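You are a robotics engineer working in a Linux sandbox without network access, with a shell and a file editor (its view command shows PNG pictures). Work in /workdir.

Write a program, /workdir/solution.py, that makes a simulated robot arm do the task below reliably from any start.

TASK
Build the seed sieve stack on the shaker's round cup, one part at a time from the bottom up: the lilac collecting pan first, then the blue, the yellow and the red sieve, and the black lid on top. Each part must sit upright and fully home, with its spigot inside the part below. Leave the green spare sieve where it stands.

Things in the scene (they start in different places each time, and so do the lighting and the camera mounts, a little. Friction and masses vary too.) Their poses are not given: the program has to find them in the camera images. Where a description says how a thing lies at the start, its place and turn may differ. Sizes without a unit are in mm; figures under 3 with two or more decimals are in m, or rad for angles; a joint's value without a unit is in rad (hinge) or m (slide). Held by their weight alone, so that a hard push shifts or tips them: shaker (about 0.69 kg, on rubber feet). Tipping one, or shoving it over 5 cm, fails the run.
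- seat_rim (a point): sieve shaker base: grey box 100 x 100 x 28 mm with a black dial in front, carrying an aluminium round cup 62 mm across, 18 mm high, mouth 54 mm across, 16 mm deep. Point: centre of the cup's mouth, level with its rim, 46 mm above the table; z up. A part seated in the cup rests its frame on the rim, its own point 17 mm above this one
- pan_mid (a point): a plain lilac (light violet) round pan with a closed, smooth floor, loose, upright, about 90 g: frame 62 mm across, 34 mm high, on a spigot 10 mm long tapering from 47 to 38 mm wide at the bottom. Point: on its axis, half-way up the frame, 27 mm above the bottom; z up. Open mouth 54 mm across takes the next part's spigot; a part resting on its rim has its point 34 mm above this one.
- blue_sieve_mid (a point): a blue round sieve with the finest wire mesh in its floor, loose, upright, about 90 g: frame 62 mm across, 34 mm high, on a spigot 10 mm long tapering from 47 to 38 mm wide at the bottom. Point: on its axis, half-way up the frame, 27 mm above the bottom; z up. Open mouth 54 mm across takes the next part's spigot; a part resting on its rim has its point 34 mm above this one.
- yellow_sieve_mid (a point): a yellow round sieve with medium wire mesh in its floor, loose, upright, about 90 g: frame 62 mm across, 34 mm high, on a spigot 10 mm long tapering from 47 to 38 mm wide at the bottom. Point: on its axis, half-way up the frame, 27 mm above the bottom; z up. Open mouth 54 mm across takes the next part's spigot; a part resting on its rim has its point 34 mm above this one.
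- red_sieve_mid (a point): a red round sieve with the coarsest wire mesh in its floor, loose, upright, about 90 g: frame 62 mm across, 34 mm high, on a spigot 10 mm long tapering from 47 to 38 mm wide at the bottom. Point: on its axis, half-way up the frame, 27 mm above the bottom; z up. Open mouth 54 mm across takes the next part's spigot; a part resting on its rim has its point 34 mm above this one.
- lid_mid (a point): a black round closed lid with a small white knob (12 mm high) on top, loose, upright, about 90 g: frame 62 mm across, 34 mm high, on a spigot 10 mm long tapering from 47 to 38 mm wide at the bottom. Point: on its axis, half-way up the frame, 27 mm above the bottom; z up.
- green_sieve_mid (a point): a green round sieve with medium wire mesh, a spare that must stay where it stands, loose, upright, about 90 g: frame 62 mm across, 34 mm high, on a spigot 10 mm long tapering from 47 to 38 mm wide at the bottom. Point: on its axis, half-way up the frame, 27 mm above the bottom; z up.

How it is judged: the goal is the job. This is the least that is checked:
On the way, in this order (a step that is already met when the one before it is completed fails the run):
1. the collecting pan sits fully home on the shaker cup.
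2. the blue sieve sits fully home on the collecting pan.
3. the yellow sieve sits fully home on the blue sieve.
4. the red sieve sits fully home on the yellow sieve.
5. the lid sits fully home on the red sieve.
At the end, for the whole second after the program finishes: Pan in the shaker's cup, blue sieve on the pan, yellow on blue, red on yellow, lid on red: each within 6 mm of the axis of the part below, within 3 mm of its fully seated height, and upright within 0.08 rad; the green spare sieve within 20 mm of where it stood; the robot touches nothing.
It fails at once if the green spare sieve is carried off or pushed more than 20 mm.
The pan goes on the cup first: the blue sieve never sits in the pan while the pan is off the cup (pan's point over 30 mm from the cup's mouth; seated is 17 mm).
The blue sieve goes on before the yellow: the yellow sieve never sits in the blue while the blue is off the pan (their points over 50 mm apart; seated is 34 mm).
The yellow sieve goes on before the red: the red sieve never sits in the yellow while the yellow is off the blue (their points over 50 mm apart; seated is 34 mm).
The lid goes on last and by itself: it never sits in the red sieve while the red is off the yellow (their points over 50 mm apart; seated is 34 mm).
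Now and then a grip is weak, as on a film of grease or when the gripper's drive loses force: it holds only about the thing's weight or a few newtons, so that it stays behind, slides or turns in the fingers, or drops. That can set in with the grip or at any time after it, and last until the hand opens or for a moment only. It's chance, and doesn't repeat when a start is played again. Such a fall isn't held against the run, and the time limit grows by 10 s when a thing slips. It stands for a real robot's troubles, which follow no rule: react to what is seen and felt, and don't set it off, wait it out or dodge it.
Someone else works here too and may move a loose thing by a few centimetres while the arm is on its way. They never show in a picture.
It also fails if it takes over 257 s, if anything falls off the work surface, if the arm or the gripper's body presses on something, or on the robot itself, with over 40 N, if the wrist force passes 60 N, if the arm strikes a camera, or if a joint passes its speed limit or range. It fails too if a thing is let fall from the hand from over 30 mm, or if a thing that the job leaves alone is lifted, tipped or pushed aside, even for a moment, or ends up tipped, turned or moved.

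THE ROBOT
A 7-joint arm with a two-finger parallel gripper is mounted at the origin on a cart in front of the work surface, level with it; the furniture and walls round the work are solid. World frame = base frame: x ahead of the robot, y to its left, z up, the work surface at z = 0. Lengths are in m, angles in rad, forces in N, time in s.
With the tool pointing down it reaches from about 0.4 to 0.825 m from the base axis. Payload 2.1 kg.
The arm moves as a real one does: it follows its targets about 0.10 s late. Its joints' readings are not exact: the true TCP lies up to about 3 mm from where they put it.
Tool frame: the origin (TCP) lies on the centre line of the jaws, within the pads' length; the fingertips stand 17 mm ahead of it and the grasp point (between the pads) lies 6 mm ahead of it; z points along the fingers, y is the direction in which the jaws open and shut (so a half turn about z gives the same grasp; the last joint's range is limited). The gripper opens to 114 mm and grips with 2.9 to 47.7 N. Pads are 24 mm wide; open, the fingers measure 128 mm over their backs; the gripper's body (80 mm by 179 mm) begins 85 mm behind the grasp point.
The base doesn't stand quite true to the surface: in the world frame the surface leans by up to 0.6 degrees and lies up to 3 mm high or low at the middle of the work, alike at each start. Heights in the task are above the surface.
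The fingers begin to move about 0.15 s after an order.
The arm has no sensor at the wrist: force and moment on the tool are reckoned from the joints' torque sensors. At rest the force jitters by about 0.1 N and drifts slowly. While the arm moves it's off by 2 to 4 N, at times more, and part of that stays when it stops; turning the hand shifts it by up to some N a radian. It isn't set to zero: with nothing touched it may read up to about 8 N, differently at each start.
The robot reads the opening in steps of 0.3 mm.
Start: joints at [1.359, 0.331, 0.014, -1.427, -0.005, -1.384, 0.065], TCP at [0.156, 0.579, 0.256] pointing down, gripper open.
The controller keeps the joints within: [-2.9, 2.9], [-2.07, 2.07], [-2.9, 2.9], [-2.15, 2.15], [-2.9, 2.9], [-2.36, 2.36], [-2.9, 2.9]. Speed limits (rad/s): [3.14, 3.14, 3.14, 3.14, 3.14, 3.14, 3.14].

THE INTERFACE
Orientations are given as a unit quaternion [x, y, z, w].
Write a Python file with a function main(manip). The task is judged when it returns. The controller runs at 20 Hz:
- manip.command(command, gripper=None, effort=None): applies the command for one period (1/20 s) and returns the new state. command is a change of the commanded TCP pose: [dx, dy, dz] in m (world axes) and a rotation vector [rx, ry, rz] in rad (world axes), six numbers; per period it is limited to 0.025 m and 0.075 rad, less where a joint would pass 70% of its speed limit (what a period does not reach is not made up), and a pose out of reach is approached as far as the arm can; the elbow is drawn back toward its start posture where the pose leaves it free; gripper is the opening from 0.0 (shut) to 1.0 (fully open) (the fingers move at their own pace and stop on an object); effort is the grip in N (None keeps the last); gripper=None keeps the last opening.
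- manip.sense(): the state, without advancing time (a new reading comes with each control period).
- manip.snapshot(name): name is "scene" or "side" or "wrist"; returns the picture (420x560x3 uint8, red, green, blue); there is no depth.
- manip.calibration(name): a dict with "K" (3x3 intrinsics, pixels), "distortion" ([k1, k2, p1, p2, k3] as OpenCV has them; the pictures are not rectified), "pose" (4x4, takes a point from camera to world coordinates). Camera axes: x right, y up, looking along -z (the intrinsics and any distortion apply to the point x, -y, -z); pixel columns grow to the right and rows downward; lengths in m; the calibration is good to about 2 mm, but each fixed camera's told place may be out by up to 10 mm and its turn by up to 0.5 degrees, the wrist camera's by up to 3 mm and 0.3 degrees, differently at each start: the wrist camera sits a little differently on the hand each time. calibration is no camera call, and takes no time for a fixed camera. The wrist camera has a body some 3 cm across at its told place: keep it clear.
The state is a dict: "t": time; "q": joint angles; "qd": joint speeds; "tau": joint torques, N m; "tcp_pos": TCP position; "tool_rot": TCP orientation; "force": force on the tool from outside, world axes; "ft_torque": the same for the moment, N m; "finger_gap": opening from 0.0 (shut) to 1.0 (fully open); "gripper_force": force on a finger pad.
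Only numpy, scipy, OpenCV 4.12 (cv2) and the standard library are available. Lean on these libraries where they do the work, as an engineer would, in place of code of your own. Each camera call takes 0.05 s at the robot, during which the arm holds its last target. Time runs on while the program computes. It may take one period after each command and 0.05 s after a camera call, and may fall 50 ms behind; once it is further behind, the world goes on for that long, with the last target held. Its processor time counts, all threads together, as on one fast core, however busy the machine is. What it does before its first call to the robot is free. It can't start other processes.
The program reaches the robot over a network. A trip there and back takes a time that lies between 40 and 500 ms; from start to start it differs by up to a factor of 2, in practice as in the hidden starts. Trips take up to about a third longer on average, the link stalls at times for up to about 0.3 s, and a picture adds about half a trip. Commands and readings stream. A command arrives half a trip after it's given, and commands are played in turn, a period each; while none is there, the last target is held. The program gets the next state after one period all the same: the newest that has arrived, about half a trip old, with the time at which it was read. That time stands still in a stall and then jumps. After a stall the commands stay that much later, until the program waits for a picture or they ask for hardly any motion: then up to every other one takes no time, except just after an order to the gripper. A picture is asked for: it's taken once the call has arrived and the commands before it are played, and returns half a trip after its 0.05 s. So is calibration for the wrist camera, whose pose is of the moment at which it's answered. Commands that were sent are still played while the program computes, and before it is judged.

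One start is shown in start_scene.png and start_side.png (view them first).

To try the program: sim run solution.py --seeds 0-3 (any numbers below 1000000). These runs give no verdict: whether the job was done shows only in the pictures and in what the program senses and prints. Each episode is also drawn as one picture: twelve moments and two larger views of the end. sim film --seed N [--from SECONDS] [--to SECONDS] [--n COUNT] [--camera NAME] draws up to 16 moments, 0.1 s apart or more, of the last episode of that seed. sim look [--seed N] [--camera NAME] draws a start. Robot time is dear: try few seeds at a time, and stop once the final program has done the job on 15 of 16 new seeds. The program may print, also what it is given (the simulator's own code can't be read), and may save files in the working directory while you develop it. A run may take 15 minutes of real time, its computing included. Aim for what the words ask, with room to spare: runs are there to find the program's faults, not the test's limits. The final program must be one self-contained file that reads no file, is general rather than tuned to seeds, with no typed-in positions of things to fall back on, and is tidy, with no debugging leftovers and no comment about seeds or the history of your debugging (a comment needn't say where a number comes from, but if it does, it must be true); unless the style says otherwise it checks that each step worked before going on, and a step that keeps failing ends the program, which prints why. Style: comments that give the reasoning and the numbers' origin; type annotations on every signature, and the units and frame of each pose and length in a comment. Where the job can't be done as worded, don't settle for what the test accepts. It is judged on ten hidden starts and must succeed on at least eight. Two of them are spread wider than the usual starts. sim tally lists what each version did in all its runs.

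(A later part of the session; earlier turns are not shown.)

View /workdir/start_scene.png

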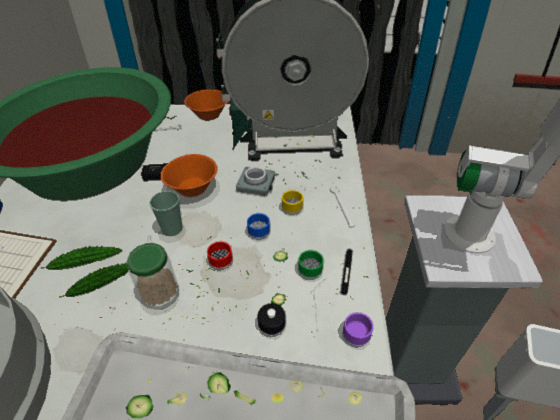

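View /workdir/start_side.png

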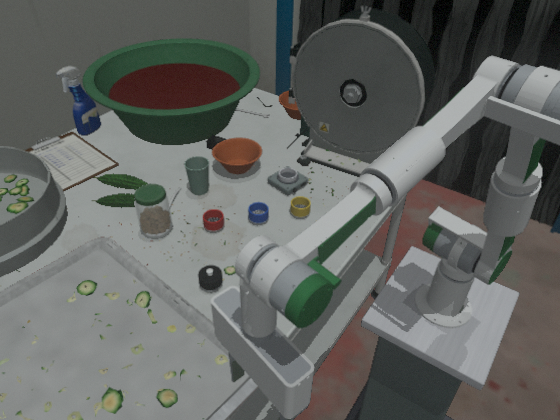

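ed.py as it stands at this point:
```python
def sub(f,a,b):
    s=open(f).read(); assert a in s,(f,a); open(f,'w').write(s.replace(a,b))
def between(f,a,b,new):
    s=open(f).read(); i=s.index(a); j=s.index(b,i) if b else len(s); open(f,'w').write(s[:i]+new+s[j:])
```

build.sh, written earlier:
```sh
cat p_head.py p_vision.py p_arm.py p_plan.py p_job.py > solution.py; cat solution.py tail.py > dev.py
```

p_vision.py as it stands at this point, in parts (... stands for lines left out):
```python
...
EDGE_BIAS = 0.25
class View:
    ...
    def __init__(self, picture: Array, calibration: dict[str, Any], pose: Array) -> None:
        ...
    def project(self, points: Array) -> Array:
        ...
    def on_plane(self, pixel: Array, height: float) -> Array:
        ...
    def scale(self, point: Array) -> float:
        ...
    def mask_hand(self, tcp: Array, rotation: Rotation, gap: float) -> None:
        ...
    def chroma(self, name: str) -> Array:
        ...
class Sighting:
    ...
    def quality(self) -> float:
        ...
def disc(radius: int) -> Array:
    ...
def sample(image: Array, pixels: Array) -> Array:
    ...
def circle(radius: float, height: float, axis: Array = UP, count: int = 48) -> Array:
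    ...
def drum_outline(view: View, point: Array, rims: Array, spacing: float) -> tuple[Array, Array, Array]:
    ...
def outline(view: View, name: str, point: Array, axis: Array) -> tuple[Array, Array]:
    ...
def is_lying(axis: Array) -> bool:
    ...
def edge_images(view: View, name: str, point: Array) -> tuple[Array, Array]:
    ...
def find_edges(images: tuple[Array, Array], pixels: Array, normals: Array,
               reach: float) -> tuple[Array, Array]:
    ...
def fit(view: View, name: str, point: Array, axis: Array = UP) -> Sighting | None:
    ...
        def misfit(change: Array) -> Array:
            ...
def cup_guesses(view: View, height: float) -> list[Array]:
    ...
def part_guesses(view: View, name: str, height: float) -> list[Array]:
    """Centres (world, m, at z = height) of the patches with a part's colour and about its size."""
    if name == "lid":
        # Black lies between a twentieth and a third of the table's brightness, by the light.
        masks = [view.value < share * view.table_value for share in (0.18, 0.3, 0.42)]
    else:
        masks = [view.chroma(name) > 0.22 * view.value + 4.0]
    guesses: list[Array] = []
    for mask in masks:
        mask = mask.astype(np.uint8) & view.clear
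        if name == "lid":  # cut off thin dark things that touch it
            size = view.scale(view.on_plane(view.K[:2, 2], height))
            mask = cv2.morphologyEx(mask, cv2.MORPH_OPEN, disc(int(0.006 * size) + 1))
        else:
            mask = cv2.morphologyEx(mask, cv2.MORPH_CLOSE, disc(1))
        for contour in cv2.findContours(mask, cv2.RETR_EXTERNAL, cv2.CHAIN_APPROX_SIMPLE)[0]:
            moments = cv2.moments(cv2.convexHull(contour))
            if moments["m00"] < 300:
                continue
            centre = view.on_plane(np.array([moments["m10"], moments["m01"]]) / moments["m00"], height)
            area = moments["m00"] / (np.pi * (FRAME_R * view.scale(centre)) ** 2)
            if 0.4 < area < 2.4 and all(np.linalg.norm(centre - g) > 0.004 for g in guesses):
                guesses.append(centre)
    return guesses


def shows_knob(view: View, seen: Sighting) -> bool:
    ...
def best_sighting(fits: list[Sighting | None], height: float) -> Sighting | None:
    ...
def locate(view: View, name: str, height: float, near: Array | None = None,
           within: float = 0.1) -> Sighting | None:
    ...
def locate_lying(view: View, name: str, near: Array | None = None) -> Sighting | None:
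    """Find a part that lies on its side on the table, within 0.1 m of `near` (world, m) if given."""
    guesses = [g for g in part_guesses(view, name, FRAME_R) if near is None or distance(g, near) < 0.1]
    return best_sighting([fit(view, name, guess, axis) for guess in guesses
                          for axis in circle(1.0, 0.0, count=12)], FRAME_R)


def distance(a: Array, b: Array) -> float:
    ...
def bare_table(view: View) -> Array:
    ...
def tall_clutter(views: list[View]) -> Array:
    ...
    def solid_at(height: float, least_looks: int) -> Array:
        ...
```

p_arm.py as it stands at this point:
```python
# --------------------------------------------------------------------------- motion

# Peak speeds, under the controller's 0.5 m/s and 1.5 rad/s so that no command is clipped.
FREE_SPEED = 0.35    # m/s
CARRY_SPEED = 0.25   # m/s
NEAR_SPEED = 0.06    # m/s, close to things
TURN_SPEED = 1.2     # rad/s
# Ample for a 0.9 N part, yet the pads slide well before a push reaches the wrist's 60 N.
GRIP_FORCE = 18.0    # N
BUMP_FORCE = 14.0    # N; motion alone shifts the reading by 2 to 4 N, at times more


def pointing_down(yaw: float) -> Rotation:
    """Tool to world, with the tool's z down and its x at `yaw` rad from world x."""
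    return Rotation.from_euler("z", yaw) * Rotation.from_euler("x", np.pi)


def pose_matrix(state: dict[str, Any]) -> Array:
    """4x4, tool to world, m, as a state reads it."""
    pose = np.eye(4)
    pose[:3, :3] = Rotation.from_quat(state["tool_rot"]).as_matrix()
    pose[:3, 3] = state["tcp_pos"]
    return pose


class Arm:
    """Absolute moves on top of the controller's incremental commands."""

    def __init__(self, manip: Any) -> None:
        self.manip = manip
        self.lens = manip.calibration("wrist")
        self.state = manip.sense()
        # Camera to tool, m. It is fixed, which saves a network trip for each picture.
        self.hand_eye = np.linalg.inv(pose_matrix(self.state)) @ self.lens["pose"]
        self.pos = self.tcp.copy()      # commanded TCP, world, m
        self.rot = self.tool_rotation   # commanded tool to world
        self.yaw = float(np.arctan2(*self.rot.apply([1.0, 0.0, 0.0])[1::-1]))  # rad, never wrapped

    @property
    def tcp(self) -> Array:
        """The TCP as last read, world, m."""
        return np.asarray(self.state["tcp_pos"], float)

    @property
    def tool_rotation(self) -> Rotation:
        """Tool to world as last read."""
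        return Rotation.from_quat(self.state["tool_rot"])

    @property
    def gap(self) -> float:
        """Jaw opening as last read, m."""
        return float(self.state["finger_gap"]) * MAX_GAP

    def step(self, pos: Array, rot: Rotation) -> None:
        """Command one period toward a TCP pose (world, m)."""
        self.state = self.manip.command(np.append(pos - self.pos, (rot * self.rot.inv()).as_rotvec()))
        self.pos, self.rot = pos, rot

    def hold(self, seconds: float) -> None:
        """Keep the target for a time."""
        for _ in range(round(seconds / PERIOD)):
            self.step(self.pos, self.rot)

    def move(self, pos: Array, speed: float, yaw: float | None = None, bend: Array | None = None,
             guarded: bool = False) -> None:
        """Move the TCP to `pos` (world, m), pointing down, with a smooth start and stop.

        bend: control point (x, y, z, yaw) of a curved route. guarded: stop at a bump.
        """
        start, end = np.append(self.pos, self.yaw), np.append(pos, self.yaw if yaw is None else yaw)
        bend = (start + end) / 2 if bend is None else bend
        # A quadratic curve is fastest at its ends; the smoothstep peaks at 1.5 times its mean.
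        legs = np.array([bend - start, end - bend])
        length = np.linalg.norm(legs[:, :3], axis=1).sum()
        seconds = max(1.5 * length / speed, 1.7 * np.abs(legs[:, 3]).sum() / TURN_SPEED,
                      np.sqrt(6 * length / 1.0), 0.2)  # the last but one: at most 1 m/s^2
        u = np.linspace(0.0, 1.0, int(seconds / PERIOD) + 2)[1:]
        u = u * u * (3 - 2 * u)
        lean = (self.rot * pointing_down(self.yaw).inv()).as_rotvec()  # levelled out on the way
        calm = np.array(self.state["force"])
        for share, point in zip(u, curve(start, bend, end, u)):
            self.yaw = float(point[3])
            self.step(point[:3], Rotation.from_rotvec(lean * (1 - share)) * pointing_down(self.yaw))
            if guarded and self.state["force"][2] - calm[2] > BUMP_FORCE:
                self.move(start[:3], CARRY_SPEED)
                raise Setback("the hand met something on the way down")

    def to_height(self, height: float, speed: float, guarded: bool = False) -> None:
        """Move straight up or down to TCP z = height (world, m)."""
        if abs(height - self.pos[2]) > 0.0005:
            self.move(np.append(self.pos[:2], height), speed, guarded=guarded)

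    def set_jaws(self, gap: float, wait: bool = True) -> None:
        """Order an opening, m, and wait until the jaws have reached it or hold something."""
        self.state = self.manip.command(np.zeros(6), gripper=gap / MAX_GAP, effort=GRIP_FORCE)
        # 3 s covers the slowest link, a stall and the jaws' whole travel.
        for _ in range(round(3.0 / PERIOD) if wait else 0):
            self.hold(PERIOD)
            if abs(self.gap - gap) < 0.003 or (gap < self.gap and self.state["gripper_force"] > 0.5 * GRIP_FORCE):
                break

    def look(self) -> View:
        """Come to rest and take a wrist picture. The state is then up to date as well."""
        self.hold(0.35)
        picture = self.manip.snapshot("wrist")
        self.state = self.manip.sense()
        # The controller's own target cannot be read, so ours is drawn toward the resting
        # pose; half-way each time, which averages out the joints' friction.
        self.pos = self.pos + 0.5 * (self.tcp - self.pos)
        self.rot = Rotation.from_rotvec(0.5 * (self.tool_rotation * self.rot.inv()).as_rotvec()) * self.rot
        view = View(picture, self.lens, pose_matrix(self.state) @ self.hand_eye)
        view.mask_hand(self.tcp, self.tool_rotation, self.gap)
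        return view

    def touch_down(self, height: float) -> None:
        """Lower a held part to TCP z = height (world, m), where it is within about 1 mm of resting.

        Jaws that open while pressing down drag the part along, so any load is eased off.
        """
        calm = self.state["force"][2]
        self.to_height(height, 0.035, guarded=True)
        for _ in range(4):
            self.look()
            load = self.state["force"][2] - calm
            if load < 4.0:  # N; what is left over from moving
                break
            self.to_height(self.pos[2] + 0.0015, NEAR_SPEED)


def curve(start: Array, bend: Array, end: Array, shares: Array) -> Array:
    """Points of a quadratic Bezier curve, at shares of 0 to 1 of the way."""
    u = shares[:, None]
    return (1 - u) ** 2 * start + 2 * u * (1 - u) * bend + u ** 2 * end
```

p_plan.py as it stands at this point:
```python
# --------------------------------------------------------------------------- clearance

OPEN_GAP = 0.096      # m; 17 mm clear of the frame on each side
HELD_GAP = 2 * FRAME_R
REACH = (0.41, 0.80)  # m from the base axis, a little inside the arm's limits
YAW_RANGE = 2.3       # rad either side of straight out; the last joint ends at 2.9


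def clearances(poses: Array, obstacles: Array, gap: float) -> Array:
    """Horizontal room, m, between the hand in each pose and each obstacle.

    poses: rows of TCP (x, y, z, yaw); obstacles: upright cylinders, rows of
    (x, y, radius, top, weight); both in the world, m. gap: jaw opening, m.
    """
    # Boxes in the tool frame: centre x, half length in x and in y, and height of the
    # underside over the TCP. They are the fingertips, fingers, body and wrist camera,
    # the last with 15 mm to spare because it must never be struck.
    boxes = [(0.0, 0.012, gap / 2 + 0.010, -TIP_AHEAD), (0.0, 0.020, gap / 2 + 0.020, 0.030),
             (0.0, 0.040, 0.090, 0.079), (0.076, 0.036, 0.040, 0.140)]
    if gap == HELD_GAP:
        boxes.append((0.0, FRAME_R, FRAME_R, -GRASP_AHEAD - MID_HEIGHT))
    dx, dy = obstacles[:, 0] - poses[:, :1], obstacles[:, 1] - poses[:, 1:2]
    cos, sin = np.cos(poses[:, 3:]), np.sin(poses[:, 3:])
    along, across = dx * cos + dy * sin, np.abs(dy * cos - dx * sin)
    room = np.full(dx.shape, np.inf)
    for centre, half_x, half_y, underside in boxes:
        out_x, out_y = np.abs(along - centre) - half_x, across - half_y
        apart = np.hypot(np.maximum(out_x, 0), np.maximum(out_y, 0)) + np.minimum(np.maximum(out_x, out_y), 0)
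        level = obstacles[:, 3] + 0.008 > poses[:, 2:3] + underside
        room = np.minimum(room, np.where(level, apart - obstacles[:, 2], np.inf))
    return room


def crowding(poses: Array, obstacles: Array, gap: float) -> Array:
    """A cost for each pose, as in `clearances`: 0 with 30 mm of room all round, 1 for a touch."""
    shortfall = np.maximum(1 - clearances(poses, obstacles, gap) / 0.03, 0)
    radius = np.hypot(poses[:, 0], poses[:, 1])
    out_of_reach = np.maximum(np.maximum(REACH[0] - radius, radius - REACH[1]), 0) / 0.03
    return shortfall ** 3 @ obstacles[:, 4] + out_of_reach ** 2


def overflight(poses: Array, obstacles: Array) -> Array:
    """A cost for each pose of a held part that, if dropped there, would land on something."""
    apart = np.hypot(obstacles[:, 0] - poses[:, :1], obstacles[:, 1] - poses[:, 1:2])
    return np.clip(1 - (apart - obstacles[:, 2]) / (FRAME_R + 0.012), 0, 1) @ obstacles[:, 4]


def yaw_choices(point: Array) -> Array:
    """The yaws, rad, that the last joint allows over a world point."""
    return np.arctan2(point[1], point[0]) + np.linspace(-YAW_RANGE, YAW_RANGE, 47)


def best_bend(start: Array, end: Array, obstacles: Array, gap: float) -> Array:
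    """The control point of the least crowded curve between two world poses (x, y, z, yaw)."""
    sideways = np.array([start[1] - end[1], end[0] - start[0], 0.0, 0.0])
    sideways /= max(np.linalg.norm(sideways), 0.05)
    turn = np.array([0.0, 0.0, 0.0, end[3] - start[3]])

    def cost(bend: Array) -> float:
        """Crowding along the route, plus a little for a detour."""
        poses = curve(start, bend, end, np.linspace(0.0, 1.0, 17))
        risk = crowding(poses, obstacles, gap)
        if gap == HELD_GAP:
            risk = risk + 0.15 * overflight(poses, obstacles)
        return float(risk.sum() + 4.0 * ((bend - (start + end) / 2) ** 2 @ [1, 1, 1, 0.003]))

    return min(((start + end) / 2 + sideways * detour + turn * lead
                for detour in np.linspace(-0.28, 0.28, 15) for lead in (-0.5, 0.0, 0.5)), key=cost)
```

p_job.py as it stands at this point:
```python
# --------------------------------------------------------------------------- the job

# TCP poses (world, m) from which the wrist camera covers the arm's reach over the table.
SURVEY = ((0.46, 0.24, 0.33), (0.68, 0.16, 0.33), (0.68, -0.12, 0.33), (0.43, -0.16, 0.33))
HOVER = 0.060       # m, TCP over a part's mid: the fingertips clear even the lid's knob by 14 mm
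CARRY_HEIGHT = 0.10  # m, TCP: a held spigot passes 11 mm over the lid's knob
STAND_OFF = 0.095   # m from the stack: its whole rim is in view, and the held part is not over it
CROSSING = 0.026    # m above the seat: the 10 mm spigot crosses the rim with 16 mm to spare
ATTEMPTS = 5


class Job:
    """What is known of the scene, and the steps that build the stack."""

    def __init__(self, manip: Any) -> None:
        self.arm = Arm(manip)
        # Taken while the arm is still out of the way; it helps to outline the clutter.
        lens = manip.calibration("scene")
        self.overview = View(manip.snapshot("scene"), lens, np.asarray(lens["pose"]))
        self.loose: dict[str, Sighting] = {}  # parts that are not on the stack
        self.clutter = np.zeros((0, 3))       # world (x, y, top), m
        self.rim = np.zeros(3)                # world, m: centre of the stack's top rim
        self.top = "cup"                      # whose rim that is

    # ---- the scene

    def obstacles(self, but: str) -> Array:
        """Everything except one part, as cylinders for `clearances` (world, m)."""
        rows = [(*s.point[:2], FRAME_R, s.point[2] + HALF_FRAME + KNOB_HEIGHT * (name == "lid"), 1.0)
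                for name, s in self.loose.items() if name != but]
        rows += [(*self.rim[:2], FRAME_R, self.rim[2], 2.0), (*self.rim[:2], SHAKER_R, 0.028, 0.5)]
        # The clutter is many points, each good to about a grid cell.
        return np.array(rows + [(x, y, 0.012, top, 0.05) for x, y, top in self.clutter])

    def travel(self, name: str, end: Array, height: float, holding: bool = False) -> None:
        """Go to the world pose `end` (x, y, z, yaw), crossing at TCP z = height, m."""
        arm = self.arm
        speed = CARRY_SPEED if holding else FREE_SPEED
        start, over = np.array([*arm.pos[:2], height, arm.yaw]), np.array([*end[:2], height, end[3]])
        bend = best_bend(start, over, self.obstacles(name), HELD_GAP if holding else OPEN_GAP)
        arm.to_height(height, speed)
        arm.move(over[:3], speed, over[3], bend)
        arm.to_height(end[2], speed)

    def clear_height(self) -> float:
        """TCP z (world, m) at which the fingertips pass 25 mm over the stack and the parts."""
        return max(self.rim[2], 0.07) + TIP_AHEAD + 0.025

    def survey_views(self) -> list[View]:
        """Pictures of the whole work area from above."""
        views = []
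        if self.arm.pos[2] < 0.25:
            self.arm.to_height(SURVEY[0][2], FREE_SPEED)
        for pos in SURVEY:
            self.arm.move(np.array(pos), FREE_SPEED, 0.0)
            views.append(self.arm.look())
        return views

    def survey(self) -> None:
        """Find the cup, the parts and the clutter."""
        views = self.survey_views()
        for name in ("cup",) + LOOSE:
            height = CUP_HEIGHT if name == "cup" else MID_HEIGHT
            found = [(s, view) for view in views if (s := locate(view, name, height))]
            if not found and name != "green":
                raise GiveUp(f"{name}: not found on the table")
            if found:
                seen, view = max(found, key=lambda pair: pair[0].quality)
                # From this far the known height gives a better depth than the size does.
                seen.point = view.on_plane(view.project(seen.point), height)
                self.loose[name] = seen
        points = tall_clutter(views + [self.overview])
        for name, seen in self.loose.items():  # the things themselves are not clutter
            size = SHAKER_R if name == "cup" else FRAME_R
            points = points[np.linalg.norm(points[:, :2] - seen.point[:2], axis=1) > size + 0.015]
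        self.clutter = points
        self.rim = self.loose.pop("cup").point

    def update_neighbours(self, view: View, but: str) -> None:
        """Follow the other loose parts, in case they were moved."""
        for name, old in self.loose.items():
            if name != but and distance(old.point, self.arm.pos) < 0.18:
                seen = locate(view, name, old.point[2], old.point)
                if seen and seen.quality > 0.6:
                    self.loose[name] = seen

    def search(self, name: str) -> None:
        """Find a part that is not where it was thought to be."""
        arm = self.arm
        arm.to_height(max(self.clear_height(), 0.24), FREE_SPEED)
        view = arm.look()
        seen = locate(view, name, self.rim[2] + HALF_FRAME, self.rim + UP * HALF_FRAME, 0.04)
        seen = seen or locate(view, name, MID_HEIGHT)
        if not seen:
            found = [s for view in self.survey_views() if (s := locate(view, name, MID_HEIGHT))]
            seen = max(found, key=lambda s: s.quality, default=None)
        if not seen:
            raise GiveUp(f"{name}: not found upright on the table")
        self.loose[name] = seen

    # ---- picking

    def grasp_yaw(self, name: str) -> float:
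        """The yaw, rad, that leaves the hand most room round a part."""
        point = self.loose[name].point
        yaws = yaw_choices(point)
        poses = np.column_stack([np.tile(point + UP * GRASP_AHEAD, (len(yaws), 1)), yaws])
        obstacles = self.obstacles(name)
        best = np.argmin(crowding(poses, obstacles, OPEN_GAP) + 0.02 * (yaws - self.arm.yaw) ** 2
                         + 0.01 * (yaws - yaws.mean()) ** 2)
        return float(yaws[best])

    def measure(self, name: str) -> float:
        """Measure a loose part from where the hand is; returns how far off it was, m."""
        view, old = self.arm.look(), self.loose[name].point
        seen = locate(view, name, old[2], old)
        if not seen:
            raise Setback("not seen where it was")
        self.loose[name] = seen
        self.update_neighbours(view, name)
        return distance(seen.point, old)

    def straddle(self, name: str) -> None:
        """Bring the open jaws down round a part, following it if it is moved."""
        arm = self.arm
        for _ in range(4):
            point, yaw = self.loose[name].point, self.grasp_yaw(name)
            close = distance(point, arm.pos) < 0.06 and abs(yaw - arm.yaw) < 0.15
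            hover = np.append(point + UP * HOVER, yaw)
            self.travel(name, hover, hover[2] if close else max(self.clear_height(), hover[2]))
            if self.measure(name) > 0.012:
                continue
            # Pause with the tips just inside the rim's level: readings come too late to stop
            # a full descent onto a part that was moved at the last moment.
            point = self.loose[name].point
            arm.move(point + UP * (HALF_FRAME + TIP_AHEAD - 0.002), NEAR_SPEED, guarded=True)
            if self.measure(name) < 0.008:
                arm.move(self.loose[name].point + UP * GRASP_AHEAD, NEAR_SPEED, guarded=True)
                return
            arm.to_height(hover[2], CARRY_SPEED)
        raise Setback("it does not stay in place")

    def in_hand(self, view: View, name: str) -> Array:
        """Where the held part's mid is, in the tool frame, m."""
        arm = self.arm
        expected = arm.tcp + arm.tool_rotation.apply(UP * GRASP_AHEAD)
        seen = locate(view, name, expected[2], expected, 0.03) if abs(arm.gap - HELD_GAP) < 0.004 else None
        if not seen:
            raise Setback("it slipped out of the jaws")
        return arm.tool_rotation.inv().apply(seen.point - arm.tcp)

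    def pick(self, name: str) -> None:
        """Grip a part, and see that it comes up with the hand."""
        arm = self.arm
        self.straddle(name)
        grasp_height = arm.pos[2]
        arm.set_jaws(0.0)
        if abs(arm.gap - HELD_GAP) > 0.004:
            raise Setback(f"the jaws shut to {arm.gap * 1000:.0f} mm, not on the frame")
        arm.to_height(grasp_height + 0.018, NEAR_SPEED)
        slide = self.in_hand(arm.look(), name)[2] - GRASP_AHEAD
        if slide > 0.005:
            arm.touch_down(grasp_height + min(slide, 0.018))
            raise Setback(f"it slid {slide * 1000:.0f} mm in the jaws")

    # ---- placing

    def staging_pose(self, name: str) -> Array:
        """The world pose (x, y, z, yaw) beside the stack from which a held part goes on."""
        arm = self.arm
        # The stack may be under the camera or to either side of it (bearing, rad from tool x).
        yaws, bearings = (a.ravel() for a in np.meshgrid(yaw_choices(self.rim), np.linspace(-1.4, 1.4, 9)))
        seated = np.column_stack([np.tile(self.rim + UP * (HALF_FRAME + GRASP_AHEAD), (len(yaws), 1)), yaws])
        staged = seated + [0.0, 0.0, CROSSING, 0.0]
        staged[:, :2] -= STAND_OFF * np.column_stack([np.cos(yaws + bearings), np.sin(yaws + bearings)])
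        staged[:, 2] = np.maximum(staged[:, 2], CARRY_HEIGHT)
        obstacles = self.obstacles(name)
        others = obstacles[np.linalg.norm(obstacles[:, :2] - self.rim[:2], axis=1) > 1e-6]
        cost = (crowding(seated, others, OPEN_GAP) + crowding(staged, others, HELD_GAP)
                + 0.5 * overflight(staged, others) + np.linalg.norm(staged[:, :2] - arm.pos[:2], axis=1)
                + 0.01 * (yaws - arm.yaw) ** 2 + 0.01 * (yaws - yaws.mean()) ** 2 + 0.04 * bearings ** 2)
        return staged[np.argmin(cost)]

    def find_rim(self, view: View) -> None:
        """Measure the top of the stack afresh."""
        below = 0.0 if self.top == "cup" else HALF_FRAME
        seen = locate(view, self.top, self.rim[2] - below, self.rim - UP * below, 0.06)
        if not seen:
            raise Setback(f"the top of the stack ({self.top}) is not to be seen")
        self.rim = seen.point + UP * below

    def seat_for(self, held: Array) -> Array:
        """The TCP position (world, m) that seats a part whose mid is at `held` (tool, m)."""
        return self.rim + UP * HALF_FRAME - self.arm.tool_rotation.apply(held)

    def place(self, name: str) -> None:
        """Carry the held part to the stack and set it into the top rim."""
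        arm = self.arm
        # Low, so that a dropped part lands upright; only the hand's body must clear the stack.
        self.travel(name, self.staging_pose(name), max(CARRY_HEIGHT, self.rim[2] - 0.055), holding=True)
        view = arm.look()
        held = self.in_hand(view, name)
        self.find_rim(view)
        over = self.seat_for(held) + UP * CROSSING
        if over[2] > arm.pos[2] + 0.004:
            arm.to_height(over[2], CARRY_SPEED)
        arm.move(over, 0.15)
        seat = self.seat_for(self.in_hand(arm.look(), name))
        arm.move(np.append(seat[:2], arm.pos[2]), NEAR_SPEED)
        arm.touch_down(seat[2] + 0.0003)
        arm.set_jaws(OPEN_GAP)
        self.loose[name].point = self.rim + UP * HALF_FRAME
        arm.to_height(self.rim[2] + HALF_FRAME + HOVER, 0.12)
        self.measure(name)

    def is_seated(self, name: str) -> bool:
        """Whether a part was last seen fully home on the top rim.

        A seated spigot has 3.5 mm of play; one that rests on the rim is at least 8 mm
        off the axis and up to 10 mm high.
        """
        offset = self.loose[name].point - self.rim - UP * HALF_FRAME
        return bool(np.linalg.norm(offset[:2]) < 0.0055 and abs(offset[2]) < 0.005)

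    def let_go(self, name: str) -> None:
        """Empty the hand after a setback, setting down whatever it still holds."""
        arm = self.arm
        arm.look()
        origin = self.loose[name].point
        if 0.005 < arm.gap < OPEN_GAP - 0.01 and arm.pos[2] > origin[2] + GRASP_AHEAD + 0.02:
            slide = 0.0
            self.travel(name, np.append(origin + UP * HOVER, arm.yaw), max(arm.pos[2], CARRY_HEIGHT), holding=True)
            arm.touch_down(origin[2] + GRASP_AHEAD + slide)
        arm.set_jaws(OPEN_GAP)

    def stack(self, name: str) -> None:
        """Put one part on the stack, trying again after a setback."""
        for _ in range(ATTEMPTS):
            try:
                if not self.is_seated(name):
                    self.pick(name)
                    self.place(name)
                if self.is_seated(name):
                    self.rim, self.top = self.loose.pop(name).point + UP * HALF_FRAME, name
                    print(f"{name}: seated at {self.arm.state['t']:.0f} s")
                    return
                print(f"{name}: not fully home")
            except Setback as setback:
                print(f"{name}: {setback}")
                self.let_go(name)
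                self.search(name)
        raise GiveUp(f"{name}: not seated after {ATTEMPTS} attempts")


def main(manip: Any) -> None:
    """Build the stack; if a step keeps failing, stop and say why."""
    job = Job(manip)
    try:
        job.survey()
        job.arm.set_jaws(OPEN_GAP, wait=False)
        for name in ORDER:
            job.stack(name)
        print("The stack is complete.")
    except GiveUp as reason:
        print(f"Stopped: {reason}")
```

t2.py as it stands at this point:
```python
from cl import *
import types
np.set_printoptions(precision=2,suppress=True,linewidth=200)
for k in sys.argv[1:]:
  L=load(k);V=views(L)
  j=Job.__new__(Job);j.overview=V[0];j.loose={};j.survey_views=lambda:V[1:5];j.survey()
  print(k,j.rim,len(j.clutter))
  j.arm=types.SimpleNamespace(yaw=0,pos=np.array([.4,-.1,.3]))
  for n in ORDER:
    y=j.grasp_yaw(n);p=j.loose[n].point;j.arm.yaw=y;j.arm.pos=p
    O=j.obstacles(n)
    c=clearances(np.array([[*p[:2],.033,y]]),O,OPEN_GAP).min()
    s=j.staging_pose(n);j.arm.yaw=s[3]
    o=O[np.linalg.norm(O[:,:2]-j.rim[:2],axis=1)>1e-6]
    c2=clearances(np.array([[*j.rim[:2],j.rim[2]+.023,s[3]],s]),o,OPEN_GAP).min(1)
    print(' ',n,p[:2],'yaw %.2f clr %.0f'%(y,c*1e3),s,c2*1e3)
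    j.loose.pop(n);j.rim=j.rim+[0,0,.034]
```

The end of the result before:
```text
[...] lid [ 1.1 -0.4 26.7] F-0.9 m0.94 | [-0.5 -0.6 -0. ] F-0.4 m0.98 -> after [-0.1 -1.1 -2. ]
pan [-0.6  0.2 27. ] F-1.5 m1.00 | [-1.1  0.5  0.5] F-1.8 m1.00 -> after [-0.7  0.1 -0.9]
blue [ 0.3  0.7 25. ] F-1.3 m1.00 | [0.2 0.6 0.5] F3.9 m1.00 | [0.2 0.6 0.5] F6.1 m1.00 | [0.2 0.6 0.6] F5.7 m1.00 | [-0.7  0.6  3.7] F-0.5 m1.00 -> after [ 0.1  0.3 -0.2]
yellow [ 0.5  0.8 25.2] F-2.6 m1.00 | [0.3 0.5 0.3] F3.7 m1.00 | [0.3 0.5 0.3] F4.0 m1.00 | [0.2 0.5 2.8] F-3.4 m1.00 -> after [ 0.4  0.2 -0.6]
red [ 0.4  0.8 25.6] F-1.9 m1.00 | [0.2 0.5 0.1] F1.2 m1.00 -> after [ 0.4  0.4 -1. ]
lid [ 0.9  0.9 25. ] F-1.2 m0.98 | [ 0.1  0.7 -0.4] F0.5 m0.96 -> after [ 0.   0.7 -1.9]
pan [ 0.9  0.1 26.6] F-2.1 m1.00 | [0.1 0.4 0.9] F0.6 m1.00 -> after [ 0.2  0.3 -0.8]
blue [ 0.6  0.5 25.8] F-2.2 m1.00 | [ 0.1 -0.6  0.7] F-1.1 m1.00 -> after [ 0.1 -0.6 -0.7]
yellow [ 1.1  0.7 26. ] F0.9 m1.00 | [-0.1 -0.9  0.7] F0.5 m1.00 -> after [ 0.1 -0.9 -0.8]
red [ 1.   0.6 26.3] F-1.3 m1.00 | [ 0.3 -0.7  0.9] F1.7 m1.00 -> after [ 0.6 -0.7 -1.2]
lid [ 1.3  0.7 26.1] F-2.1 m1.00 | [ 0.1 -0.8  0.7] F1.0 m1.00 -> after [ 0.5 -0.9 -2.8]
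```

```bash
cd /workdir; python3 - <<'E'
from ed import *
sub('p_vision.py','''        masks = [view.value < share * view.table_value for share in (0.18, 0.3, 0.42)]''','''        grey = view.rgb.min(axis=2) > 0.6 * view.value - 6.0  # unlike a coloured part in shadow
        masks = [grey & (view.value < share * view.table_value) for share in (0.18, 0.3, 0.42)]''')
sub('p_vision.py','''    return best_sighting([fit(view, name, guess, axis) for guess in guesses
                          for axis in circle(1.0, 0.0, count=12)], FRAME_R)''','''    fits = [fit(view, name, guess, axis) for guess in guesses for axis in circle(1.0, 0.0, count=12)]
    # Which end is which can only be told when most of the part is in view.
    return best_sighting([s for s in fits if s and s.visible > 0.6], FRAME_R)''')
between('p_arm.py','def pointing_down','def pose_matrix','''def pointing_down(yaw: float, pitch: float) -> Rotation:
    """Tool to world: z down, x at `yaw` rad from world x, the hand leaning `pitch` rad toward that x."""
    return Rotation.from_euler("ZYX", [yaw, pitch, np.pi])


def eased(seconds: float) -> Array:
    """Shares of the way, one per period, with a smooth start and stop; the peak rate is 1.5 times the mean."""
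    u = np.linspace(0.0, 1.0, int(seconds / PERIOD) + 2)[1:]
    return u * u * (3 - 2 * u)


''')
sub('p_arm.py','''  # rad, never wrapped
''','''  # rad, never wrapped
        self.pitch = 0.0                # rad, as in `pointing_down`
''')
sub('p_arm.py','''    def step(self''','''    @property
    def holding(self) -> bool:
        """Whether the jaws are shut on something, however weakly."""
        return 0.005 < self.gap < HELD_GAP + 0.005

    def check_grip(self) -> None:
        """Raise a setback unless the jaws press on a frame with about the force ordered."""
        if abs(self.gap - HELD_GAP) > 0.004:
            raise Setback(f"not in the jaws, which stand at {self.gap * 1000:.0f} mm")
        if self.state["gripper_force"] < 0.6 * GRIP_FORCE:
            raise Setback(f"the grip has weakened to {self.state['gripper_force']:.1f} N")

    def step(self''')
between('p_arm.py','    def move(','    def set_jaws','''    def move(self, pos: Array, speed: float, yaw: float | None = None, bend: Array | None = None,
             guarded: bool = False, watch: Callable[[], None] | None = None) -> None:
        """Move the TCP to `pos` (world, m) at a peak `speed` (m/s), turning to `yaw` (rad).

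        bend: control point (x, y, z, yaw) of a curved route. guarded: go back at a bump
        from below. watch: called each period; it stops the move by raising.
        """
        start, end = np.append(self.pos, self.yaw), np.append(pos, self.yaw if yaw is None else yaw)
        bend = (start + end) / 2 if bend is None else bend
        legs = np.array([bend - start, end - bend])
        length = np.linalg.norm(legs[:, :3], axis=1).sum()
        shares = eased(max(1.5 * length / speed, 1.7 * np.abs(legs[:, 3]).sum() / TURN_SPEED,
                           np.sqrt(6 * length / ACCELERATION), 0.2))
        lean = (self.rot * pointing_down(self.yaw, self.pitch).inv()).as_rotvec()  # worked off on the way
        calm = self.state["force"][2]
        for share, point in zip(shares, curve(start, bend, end, shares)):
            self.yaw = float(point[3])
            self.step(point[:3], Rotation.from_rotvec(lean * (1 - share)) * pointing_down(self.yaw, self.pitch))
            if guarded and self.state["force"][2] - calm > BUMP_FORCE:
                self.move(start[:3], CARRY_SPEED)
                raise Setback("the hand met something on the way down")
            if watch:
                watch()

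    def to_height(self, height: float, speed: float, guarded: bool = False,
                  watch: Callable[[], None] | None = None) -> None:
        """Move straight up or down to TCP z = height (world, m); the rest is as in `move`."""
        if abs(height - self.pos[2]) > 0.0005:
            self.move(np.append(self.pos[:2], height), speed, guarded=guarded, watch=watch)

    def tilt(self, pitch: float) -> None:
        """Lean the hand about the jaws' line to `pitch`, rad, leaving the TCP where it is."""
        start = self.pitch
        for share in eased(1.5 * abs(pitch - start) / TILT_SPEED):
            self.pitch = start + share * (pitch - start)
            self.step(self.pos, pointing_down(self.yaw, self.pitch))

''')
sub('p_arm.py','''TURN_SPEED = 1.2     # rad/s
''','''TURN_SPEED = 1.2     # rad/s, about the vertical
TILT_SPEED = 0.7     # rad/s; slower, because tilting swings the whole arm
ACCELERATION = 1.0   # m/s^2; adds only a tenth to a held part's weight
''')
sub('p_arm.py','where it is within about 1 mm of resting','where it is just short of resting')
sub('p_head.py','MAX_GAP =','HELD_GAP = 0.062      # jaws shut on a frame\nMAX_GAP =')
sub('p_plan.py','HELD_GAP = 2 * FRAME_R\n','')
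between('p_plan.py','OPEN_GAP =','    dx, dy =','''OPEN_GAP = 0.096      # m; 17 mm clear of the frame on each side
NARROW_GAP = 0.078    # m; for a fallen part, which may have rolled up to something
REACH = (0.41, 0.80)  # m from the base axis, a little inside the arm's limits
YAW_RANGE = 2.3       # rad either side of straight out; the last joint ends at 2.9
DROP_LINE = 0.37      # m, world x; the table's edge is 9 cm nearer, as the scene camera shows

# The hand's shape is a list of boxes round the TCP, turned by the yaw: (centre along tool x,
# half length along it, half length along tool y, height of the underside over the TCP), m.
Boxes = list[tuple[float, float, float, float]]


def hand_boxes(gap: float) -> Boxes:
    """Fingertips, fingers, body and camera at a jaw opening in m.

    The camera gets 15 mm extra at its sides, because it must never be struck.
    """
    return [(0.0, 0.012, gap / 2 + 0.008, -TIP_AHEAD), (0.0, 0.020, gap / 2 + 0.018, 0.030),
            (0.0, 0.040, 0.090, 0.079), (0.076, 0.036, 0.040, 0.140)]


OPEN_HAND = hand_boxes(OPEN_GAP)
FULL_HAND = hand_boxes(HELD_GAP) + [(0.0, FRAME_R, FRAME_R, -GRASP_AHEAD - MID_HEIGHT)]
# What the fingers, the body with the camera, and the wrist sweep when leaning 45 degrees each way.
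TILTING_HAND: Boxes = [(0.0, 0.06, 0.065, -0.02), (0.0, 0.20, 0.09, 0.025), (0.0, 0.29, 0.08, 0.12)]


def clearances(poses: Array, obstacles: Array, boxes: Boxes) -> Array:
    """Horizontal room, m, between the hand in each pose and each obstacle; negative for overlap.

    poses: rows of TCP (x, y, z, yaw); obstacles: upright cylinders, rows of
    (x, y, radius, top, weight); both in the world, m and rad.
    """
''')
sub('p_plan.py','def crowding(poses: Array, obstacles: Array, gap: float)','def crowding(poses: Array, obstacles: Array, boxes: Boxes)')
sub('p_plan.py','clearances(poses, obstacles, gap)','clearances(poses, obstacles, boxes)')
between('p_plan.py','def overflight','def yaw_choices','''def overflight(poses: Array, obstacles: Array) -> Array:
    """A cost for each pose where a dropped part would land on something, or near the table's edge."""
    apart = np.hypot(obstacles[:, 0] - poses[:, :1], obstacles[:, 1] - poses[:, 1:2])
    over = np.clip(1 - (apart - obstacles[:, 2]) / (FRAME_R + 0.012), 0, 1) @ obstacles[:, 4]
    return over + np.maximum(DROP_LINE - poses[:, 0], 0) / 0.03


''')
sub('p_plan.py','obstacles: Array, gap: float) -> Array:\n    """The control','obstacles: Array, holding: bool) -> Array:\n    """The control')
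sub('p_plan.py','''crowding(poses, obstacles, gap)
        if gap == HELD_GAP:''','''crowding(poses, obstacles, FULL_HAND if holding else OPEN_HAND)
        if holding:''')

between('p_job.py','HOVER =','class Job','''HOVER = 0.060          # m, TCP over a part's mid: the fingertips clear even the lid's knob by 14 mm
CARRY_HEIGHT = 0.10    # m, TCP z: a held spigot passes 11 mm over the lid's knob
STAND_OFF = 0.095      # m from the stack: its whole rim is in view, and the held part is not over it
CROSSING = 0.022       # m above the seat: the 10 mm spigot crosses the rim with 12 mm to spare
RELEASE = 0.0018       # m above the seat: the arm overshoots by about 1 mm
ATTEMPTS = 6           # for each part


''')
between('p_job.py','    def obstacles','    def clear_height','''    def obstacles(self, but: str) -> Array:
        """Everything except one part, as cylinders for `clearances` (world, m)."""
        rows = [(*s.point[:2], FRAME_R, s.point[2] + HALF_FRAME + KNOB_HEIGHT * (name == "lid"), 1.0)
                for name, s in self.loose.items() if name != but]
        rows += [(*self.rim[:2], FRAME_R, self.rim[2], 2.0), (*self.rim[:2], SHAKER_R, SHAKER_HEIGHT, 0.5)]
        # The clutter is many points, each good to about a grid cell.
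        return np.array(rows + [(x, y, 0.012, top, 0.05) for x, y, top in self.clutter])

    def travel(self, name: str, end: Array, height: float, watch: Callable[[], None] | None = None) -> None:
        """Go to the world pose `end` (x, y, z, yaw), crossing at TCP z = height, m.

        name: the part being fetched or carried. watch: as in `Arm.move`.
        """
        arm = self.arm
        speed = CARRY_SPEED if arm.holding else FREE_SPEED
        start, over = np.array([*arm.pos[:2], height, arm.yaw]), np.array([*end[:2], height, end[3]])
        bend = best_bend(start, over, self.obstacles(name), arm.holding)
        arm.to_height(height, speed, watch=watch)
        arm.move(over[:3], speed, over[3], bend, watch=watch)
        arm.to_height(end[2], speed, watch=watch)

    def carry(self, name: str, end: Array) -> None:
        """Take the held part to the world pose `end` (x, y, z, yaw), feeling the grip all the way.

        It travels low, to keep a fall short: only the hand's body must pass over the stack.
        """
        height = max(CARRY_HEIGHT, self.rim[2] - 0.055, self.arm.pos[2] + 0.015)
        self.travel(name, end, height, self.arm.check_grip)

''')
sub('p_head.py','HELD_GAP =','SHAKER_HEIGHT = 0.028\nHELD_GAP =')
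between('p_job.py','    def survey_views','    def update_neighbours','''    def survey_views(self, stops: Iterable[tuple[float, float, float]]) -> Iterator[View]:
        """Pictures from above, at each of some TCP positions (world, m) in turn."""
        for stop in stops:
            self.travel("", np.append(stop, 0.0), stop[2])
            yield self.arm.look()

    def survey(self) -> None:
        """Find the cup, the parts and the clutter."""
        views = []
        for stop in SURVEY:
            self.arm.move(np.array(stop), FREE_SPEED, 0.0)
            views.append(self.arm.look())
        for name in ("cup",) + LOOSE:
            height = CUP_HEIGHT if name == "cup" else MID_HEIGHT
            found = [(s, view) for view in views if (s := locate(view, name, height))]
            if not found and name != "green":
                raise GiveUp(f"{name}: not found on the table")
            if found:
                seen, view = max(found, key=lambda pair: pair[0].quality)
                # From this far the known height gives a better depth than the size does.
                seen.point = view.on_plane(view.project(seen.point), height)
                self.loose[name] = seen
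        points = tall_clutter(views + [self.overview])
        for name, seen in self.loose.items():  # the things themselves are not clutter
            size = SHAKER_R if name == "cup" else FRAME_R
            points = points[np.linalg.norm(points[:, :2] - seen.point[:2], axis=1) > size + 0.015]
        self.clutter = points
        self.rim = self.loose.pop("cup").point

''')
between('p_job.py','    def survey_views','    def survey(','')
between('p_job.py','    def search','    # ---- placing','''    def spot(self, view: View, name: str) -> Sighting | None:
        """A part anywhere in a picture: on the stack, upright on the table, or on its side."""
        seat = self.rim + UP * HALF_FRAME
        seen = locate(view, name, seat[2], seat, 0.04)
        if seen and distance(seen.point, seat) < 0.03:
            return seen
        seen = locate(view, name, MID_HEIGHT)
        if seen and seen.match > 0.9:
            return seen
        return best_sighting([seen, locate_lying(view, name)], MID_HEIGHT)

    def search(self, name: str) -> None:
        """Find a part that is not where it was thought to be: from over the hand, then all over."""
        arm = self.arm
        arm.to_height(max(self.clear_height(), 0.22), FREE_SPEED)
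        stops = sorted(np.array(SURVEY), key=lambda stop: distance(stop, arm.pos))
        while not (seen := self.spot(arm.look(), name)):
            if not stops:
                raise GiveUp(f"{name}: not to be found, upright or on its side")
            stop = stops.pop(0)
            self.travel(name, np.append(stop, 0.0), stop[2])
        self.loose[name] = seen

    # ---- picking

    def jaw_gap(self, name: str) -> float:
        """The opening, m, with which to reach for a part."""
        return NARROW_GAP if is_lying(self.loose[name].axis) else OPEN_GAP

    def grasp_yaw(self, name: str) -> tuple[float, float]:
        """The yaw, rad, that leaves the hand most room round a part, and that room, m."""
        seen = self.loose[name]
        yaws = yaw_choices(seen.point)
        cost = 0.02 * (yaws - self.arm.yaw) ** 2 + 0.01 * (yaws - yaws.mean()) ** 2
        if is_lying(seen.axis):
            # The jaws must close across the axis; from a little askew they turn the part square.
            askew = np.abs(np.sin(yaws - np.arctan2(seen.axis[1], seen.axis[0])))
            cost += np.where(askew < 0.35, 10.0 * askew ** 2, np.inf)
        poses = np.column_stack([np.tile(seen.point + UP * GRASP_AHEAD, (len(yaws), 1)), yaws])
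        obstacles, boxes = self.obstacles(name), hand_boxes(self.jaw_gap(name))
        obstacles = obstacles[obstacles[:, 3] > seen.point[2] - 0.012]  # not what it stands on
        best = np.argmin(cost + crowding(poses, obstacles, boxes))
        # The clutter's outline is padded, so only measured things can rule a grasp out.
        room = clearances(poses[best:best + 1], obstacles[obstacles[:, 4] >= 1.0], boxes)
        return float(yaws[best]), float(room.min(initial=np.inf))

    def measure(self, name: str) -> float:
        """Measure a loose part from where the hand is; returns how far off it was, m."""
        view, old = self.arm.look(), self.loose[name]
        if is_lying(old.axis):
            seen = locate_lying(view, name, old.point)
        else:
            seen = locate(view, name, old.point[2], old.point)
        if not seen:
            raise Setback("not seen where it was")
        self.loose[name] = seen
        self.update_neighbours(view, name)
        return distance(seen.point, old.point)

    def hover(self, name: str) -> None:
        """Bring the open hand just above a part and measure it, following it if it was moved."""
        arm = self.arm
        arm.set_jaws(OPEN_GAP, wait=False)
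        for _ in range(4):
            point, (yaw, _) = self.loose[name].point, self.grasp_yaw(name)
            goal = np.append(point + UP * HOVER, yaw)
            nearby = distance(point, arm.pos) < 0.05 and abs(yaw - arm.yaw) < 0.2
            self.travel(name, goal, max(goal[2], 0.0 if nearby else self.clear_height()))
            if self.measure(name) < 0.012:
                return
        raise Setback("it does not stay in place")

    def grip(self, name: str) -> None:
        """From the hover, lower the jaws round a part and shut them."""
        arm = self.arm
        yaw, room = self.grasp_yaw(name)
        if room < -0.003:
            raise GiveUp(f"{name}: no room for the fingers round it")
        arm.set_jaws(self.jaw_gap(name), wait=is_lying(self.loose[name].axis))
        if abs(yaw - arm.yaw) < 0.3 and is_lying(self.loose[name].axis):
            arm.move(self.loose[name].point + UP * HOVER, NEAR_SPEED, yaw)
        # Pause with the tips just below the rim's level: force readings come too late to stop
        # a full descent onto a part that was moved at the last moment.
        arm.move(self.loose[name].point + UP * (HALF_FRAME + TIP_AHEAD - 0.002), NEAR_SPEED, guarded=True)
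        if self.measure(name) > 0.008:
            raise Setback("it was moved under the hand")
        arm.move(self.loose[name].point + UP * GRASP_AHEAD, NEAR_SPEED, guarded=True)
        arm.set_jaws(0.0)
        arm.check_grip()

    def in_hand(self, view: View, name: str) -> Array:
        """Where the held, upright part's mid is, in the tool frame, m."""
        arm = self.arm
        expected = arm.tcp + arm.tool_rotation.apply(UP * GRASP_AHEAD)
        seen = locate(view, name, expected[2], expected, 0.03) if arm.holding else None
        if not seen:
            raise Setback("it is not upright in the jaws")
        return arm.tool_rotation.inv().apply(seen.point - arm.tcp)

    def firmly_in_hand(self, view: View, name: str) -> Array:
        """As `in_hand`, but a setback if the grip is weak or the part has slid."""
        self.arm.check_grip()
        held = self.in_hand(view, name)
        if held[2] - GRASP_AHEAD > 0.005:
            raise Setback(f"it slid {(held[2] - GRASP_AHEAD) * 1000:.0f} mm in the jaws")
        return held

    def pick(self, name: str) -> None:
        """Grip an upright part, and see that it comes up with the hand."""
        self.grip(name)
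        self.arm.to_height(self.arm.pos[2] + 0.018, NEAR_SPEED)
        self.firmly_in_hand(self.arm.look(), name)

''')
sub('p_job.py','''crowding(seated, others, OPEN_GAP) + crowding(staged, others, HELD_GAP)''','''crowding(seated, others, OPEN_HAND) + crowding(staged, others, FULL_HAND)''')
between('p_job.py','    def place(','def main','''    def place(self, name: str) -> None:
        """Carry the held part to the stack, set it into the top rim and measure the result."""
        arm = self.arm
        self.carry(name, self.staging_pose(name))
        view = arm.look()
        held = self.firmly_in_hand(view, name)
        self.find_rim(view)
        over = self.seat_for(held) + UP * CROSSING
        if over[2] > arm.pos[2] + 0.004:
            arm.to_height(over[2], CARRY_SPEED)
        arm.move(over, 0.15)
        # From here on a weak grip does no harm, since the part can only slide into its seat.
        seat = self.seat_for(self.in_hand(arm.look(), name))
        arm.move(np.append(seat[:2], arm.pos[2]), NEAR_SPEED)
        arm.touch_down(seat[2] + RELEASE)
        arm.set_jaws(OPEN_GAP)
        self.loose[name].point = self.rim + UP * HALF_FRAME
        arm.to_height(self.loose[name].point[2] + HOVER, 0.12)
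        self.measure(name)

    def is_seated(self, name: str) -> bool:
        """Whether a part was last seen fully home on the top rim.

        A seated spigot has 3.5 mm of play; one that rests on the rim is at least 8 mm
        off the axis and up to 10 mm high.
        """
        offset = self.loose[name].point - self.rim - UP * HALF_FRAME
        return bool(np.linalg.norm(offset[:2]) < 0.0055 and -0.007 < offset[2] < 0.004)

    # ---- recovery

    def free_place(self, name: str) -> Array:
        """The nearest world (x, y), m, where the held part can be put on the table."""
        arm = self.arm
        steps = np.linspace(-0.16, 0.16, 33)
        shifts = np.stack(np.meshgrid(steps, steps), axis=-1).reshape(-1, 2)
        poses = np.column_stack([arm.pos[:2] + shifts,
                                 np.tile([MID_HEIGHT + GRASP_AHEAD, arm.yaw], (len(shifts), 1))])
        obstacles = self.obstacles(name)
        cost = (crowding(poses, obstacles, OPEN_HAND) + 5.0 * overflight(poses, obstacles)
                + 5.0 * np.linalg.norm(shifts, axis=1))
        return poses[np.argmin(cost), :2]

    def put_down(self, name: str) -> None:
        """Set a doubtfully held part on the table, unless it falls first."""
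        arm, seen = self.arm, self.loose[name]
        on_table = seen.point[2] < MID_HEIGHT + 0.012
        rest = (seen.point[2] if on_table else MID_HEIGHT + 0.003) + GRASP_AHEAD  # TCP z, world, m
        if arm.pos[2] > rest + 0.025:
            place = self.free_place(name)
            if distance(arm.pos, self.rim) < 2 * FRAME_R:  # get the spigot clear of the rim first
                arm.to_height(max(arm.pos[2], self.rim[2] + 0.06), NEAR_SPEED)
            if distance(arm.pos, place) > 0.001:
                arm.move(np.append(place, arm.pos[2]), CARRY_SPEED)
            seen.point = np.append(place, rest - GRASP_AHEAD)
            # In stages, with a look at each, lest the shut jaws come down on a part that has
            # just fallen: first to above any fallen part, then to where it cannot leave them.
            for height in (rest + 0.052, rest + 0.023):
                arm.to_height(min(height, arm.pos[2]), CARRY_SPEED if height > rest + 0.05 else NEAR_SPEED)
                arm.look()
                if not arm.holding:
                    return
        try:
            slide = self.in_hand(arm.look(), name)[2] - GRASP_AHEAD
        except Setback:
            slide = 0.006  # not measurable, so allow for a part that sits askew
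        if arm.holding:
            arm.touch_down(min(rest + slide + RELEASE, arm.pos[2]))

    def recover(self, name: str) -> None:
        """After a setback, empty the hand safely and find the part again."""
        arm = self.arm
        arm.hold(0.2)
        if arm.holding:
            try:
                self.put_down(name)
            except Setback as setback:  # it is at most a few centimetres up by now
                print(f"{name}: {setback}")
        arm.set_jaws(OPEN_GAP)
        self.search(name)

    def turning_pose(self, name: str) -> Array:
        """A world pose (x, y, z, yaw) on the table with room to lean the hand both ways.

        The arm leans freely sideways to its reach, but not along it.
        """
        radius, bearing, side = (a.ravel() for a in np.meshgrid(
            np.linspace(0.48, 0.66, 10), np.linspace(-0.3, 0.55, 22),
            np.pi / 2 * np.array([-1.3, -1.15, -1.0, -0.85, -0.7, 0.7, 0.85, 1.0, 1.15, 1.3])))
        poses = np.column_stack([radius * np.cos(bearing), radius * np.sin(bearing),
                                 np.full(len(radius), self.loose[name].point[2] + GRASP_AHEAD), bearing + side])
        obstacles = self.obstacles(name)
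        cost = (crowding(poses, obstacles, TILTING_HAND) + np.linalg.norm(poses[:, :2] - self.arm.pos[:2], axis=1)
                + 0.02 * (poses[:, 3] - self.arm.yaw) ** 2 + 0.3 * (np.abs(side) - np.pi / 2) ** 2)
        best = poses[np.argmin(cost)]
        if clearances(best[None], obstacles, TILTING_HAND).min() < -0.005:
            raise GiveUp(f"{name}: lies on its side, and there is no room to stand it up")
        return best

    def stand_up(self, name: str) -> None:
        """From the hover, set a part that lies on its side upright on the table.

        It is first moved to an open place. There it is gripped with the hand leaning 45 degrees
        toward its mouth, and let go with the hand leaning 45 degrees the other way.
        """
        arm, pose = self.arm, self.turning_pose(name)
        self.grip(name)
        self.carry(name, pose + [0.0, 0.0, 0.025, 0.0])
        arm.look()
        arm.check_grip()
        arm.touch_down(pose[2] + RELEASE)
        arm.set_jaws(OPEN_GAP)
        self.loose[name].point = pose[:3] - UP * GRASP_AHEAD
        arm.to_height(self.loose[name].point[2] + HOVER, 0.12)
        self.measure(name)
        mid, axis = self.loose[name].point, self.loose[name].axis
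        heading = np.arctan2(axis[1], axis[0]) - arm.yaw  # of the mouth, rad from tool x
        askew = (heading + np.pi / 2) % np.pi - np.pi / 2
        if abs(askew) > 0.3 or distance(mid, pose) > 0.03:
            raise Setback("it rolled away")
        lean = np.pi / 4 * np.sign(np.cos(heading))
        arm.move(mid + UP * HOVER, NEAR_SPEED, arm.yaw + askew)
        try:
            arm.tilt(lean)
            arm.move(mid - arm.rot.apply(UP * GRASP_AHEAD), NEAR_SPEED, guarded=True)
            arm.set_jaws(0.0)
            arm.check_grip()
            arm.to_height(arm.pos[2] + 0.015, NEAR_SPEED)  # its corners swing out to 36 mm
            arm.tilt(-lean)
            arm.look()
            # Upright, the mid belongs 4 mm lower; the errors of the grip use up that margin.
            arm.touch_down(mid[2] - arm.rot.apply(UP * GRASP_AHEAD)[2])
        finally:
            arm.set_jaws(OPEN_GAP)
            arm.to_height(mid[2] + HOVER + 0.01, 0.12)
            arm.tilt(0.0)
        self.loose[name] = Sighting(mid - UP * (FRAME_R - MID_HEIGHT), UP, 0.0, 0.0)

    # ---- the sequence

    def stack(self, name: str) -> None:
        """Put one part on the stack, trying again after a setback."""
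        for _ in range(ATTEMPTS):
            try:
                self.hover(name)
                if is_lying(self.loose[name].axis):
                    print(f"{name}: lies on its side")
                    self.stand_up(name)
                    self.hover(name)
                if not self.is_seated(name):  # it may have slipped into its seat
                    self.pick(name)
                    self.place(name)
                if self.is_seated(name):
                    self.rim, self.top = self.loose.pop(name).point + UP * HALF_FRAME, name
                    print(f"{name}: seated at {self.arm.state['t']:.0f} s")
                    return
                print(f"{name}: not fully home")
            except Setback as setback:
                print(f"{name}: {setback}")
                self.recover(name)
        raise GiveUp(f"{name}: not seated after {ATTEMPTS} attempts")


''')
sub('p_job.py','        job.arm.set_jaws(OPEN_GAP, wait=False)\n','')
sub('t2.py',"j.survey_views=lambda:V[1:5];j.survey()","it=iter(V[1:5]);j.arm=types.SimpleNamespace(move=lambda *a:0,look=lambda:next(it));j.survey()")
sub('t2.py',"y=j.grasp_yaw(n)","y=j.grasp_yaw(n)[0]")
sub('t2.py',"OPEN_GAP","OPEN_HAND")
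sub('t2.py',"    j.loose.pop(n)","    tp=j.turning_pose(n);print('      turn',tp,clearances(tp[None],O,TILTING_HAND).min()*1e3)\n    j.loose.pop(n)")
E
sh build.sh; python3 t2.py 70711 76684 74671 84379
```

```text
70711 [ 0.4  -0.27  0.05] 140
  pan [0.47 0.31] yaw 0.18 clr 45 [ 0.49 -0.27  0.1   1.71] [36.29 21.23]
      turn [0.41 0.25 0.03 2.12] 5.713138003683032
  blue [0.68 0.21] yaw 0.50 clr 19 [ 0.49 -0.27  0.12  1.71] [36.29 21.23]
      turn [0.41 0.25 0.03 2.12] 5.713138003683032
  yellow [ 0.51 -0.05] yaw 1.10 clr 67 [ 0.49 -0.27  0.16  1.71] [36.29 21.23]
      turn [ 0.48 -0.03  0.03  1.04] 11.366419863031691
  red [0.57 0.04] yaw 1.17 clr 53 [ 0.49 -0.27  0.19  1.71] [36.29 21.23]
      turn [0.5  0.01 0.03 1.83] 20.12834008876586
  lid [0.57 0.28] yaw 1.25 clr 89 [ 0.49 -0.27  0.23  1.71] [36.29 21.23]
      turn [0.56 0.31 0.03 2.08] 23.379628427536808
76684 [ 0.69 -0.03  0.05] 135
  pan [ 0.5  -0.07] yaw -0.04 clr 52 [ 0.6  -0.06  0.1  -0.45] [ 22.36 115.02]
      turn [ 0.48 -0.05  0.03  1.  ] 16.315086923442195
  blue [0.69 0.2 ] yaw 0.08 clr 23 [ 0.67  0.06  0.12 -0.95] [30.7 80. ]
      turn [ 0.58  0.16  0.03 -1.78] 16.588849642278873
  yellow [0.59 0.27] yaw -0.48 clr 89 [ 0.66  0.05  0.16 -0.85] [ 33.63 100.34]
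      turn [ 0.58  0.27  0.03 -1.14] 31.73339184193398
  red [0.45 0.16] yaw -0.46 clr 64 [ 0.66  0.05  0.19 -0.85] [ 46.28 232.49]
      turn [ 0.54  0.15  0.03 -1.54] 23.47667888900909
  lid [0.39 0.29] yaw -0.36 clr 254 [ 0.66  0.05  0.23 -0.85] [154.04 232.49]
      turn [ 0.41  0.25  0.03 -1.02] 72.70487653622831
74671 [ 0.51 -0.04  0.05] 158
  pan [0.47 0.28] yaw 0.14 clr 52 [ 0.5   0.06  0.1  -0.77] [ 86.37 188.5 ]
      turn [ 0.55  0.18  0.03 -1.73] 20.77712503951043
  blue [0.59 0.29] yaw -0.55 clr 26 [ 0.5   0.06  0.12 -1.17] [154.02 170.22]
      turn [ 0.55  0.33  0.03 -1.02] 19.539953556697892
  yellow [0.37 0.27] yaw -0.58 clr 114 [ 0.43  0.02  0.16 -0.57] [152.11 231.88]
      turn [ 0.41  0.25  0.03 -1.02] 54.76347933076445
  red [0.67 0.01] yaw 0.52 clr -8 [ 0.59  0.02  0.19 -1.47] [147.32 185.56]
      turn [ 0.49  0.3   0.03 -1.02] 31.945016881988224
  lid [0.69 0.11] yaw -0.84 clr 15 [ 0.56  0.04  0.23 -1.47] [147.32 204.62]
      turn [ 0.52  0.26  0.03 -1.1 ] 20.76139427923693
84379 [ 0.61 -0.04  0.05] 137
  pan [0.44 0.18] yaw 0.98 clr 27 [ 0.52 -0.04  0.1   0.04] [ 30.56 158.89]
Traceback (most recent call last):
  File "/workdir/t2.py", line 17, in <module>
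    tp=j.turning_pose(n);print('      turn',tp,clearances(tp[None],O,TILTING_HAND).min()*1e3)
  File "/workdir/solution.py", line 976, in turning_pose
    raise GiveUp(f"{name}: lies on its side, and there is no room to stand it up")
solution.GiveUp: pan: lies on its side, and there is no room to stand it up
```

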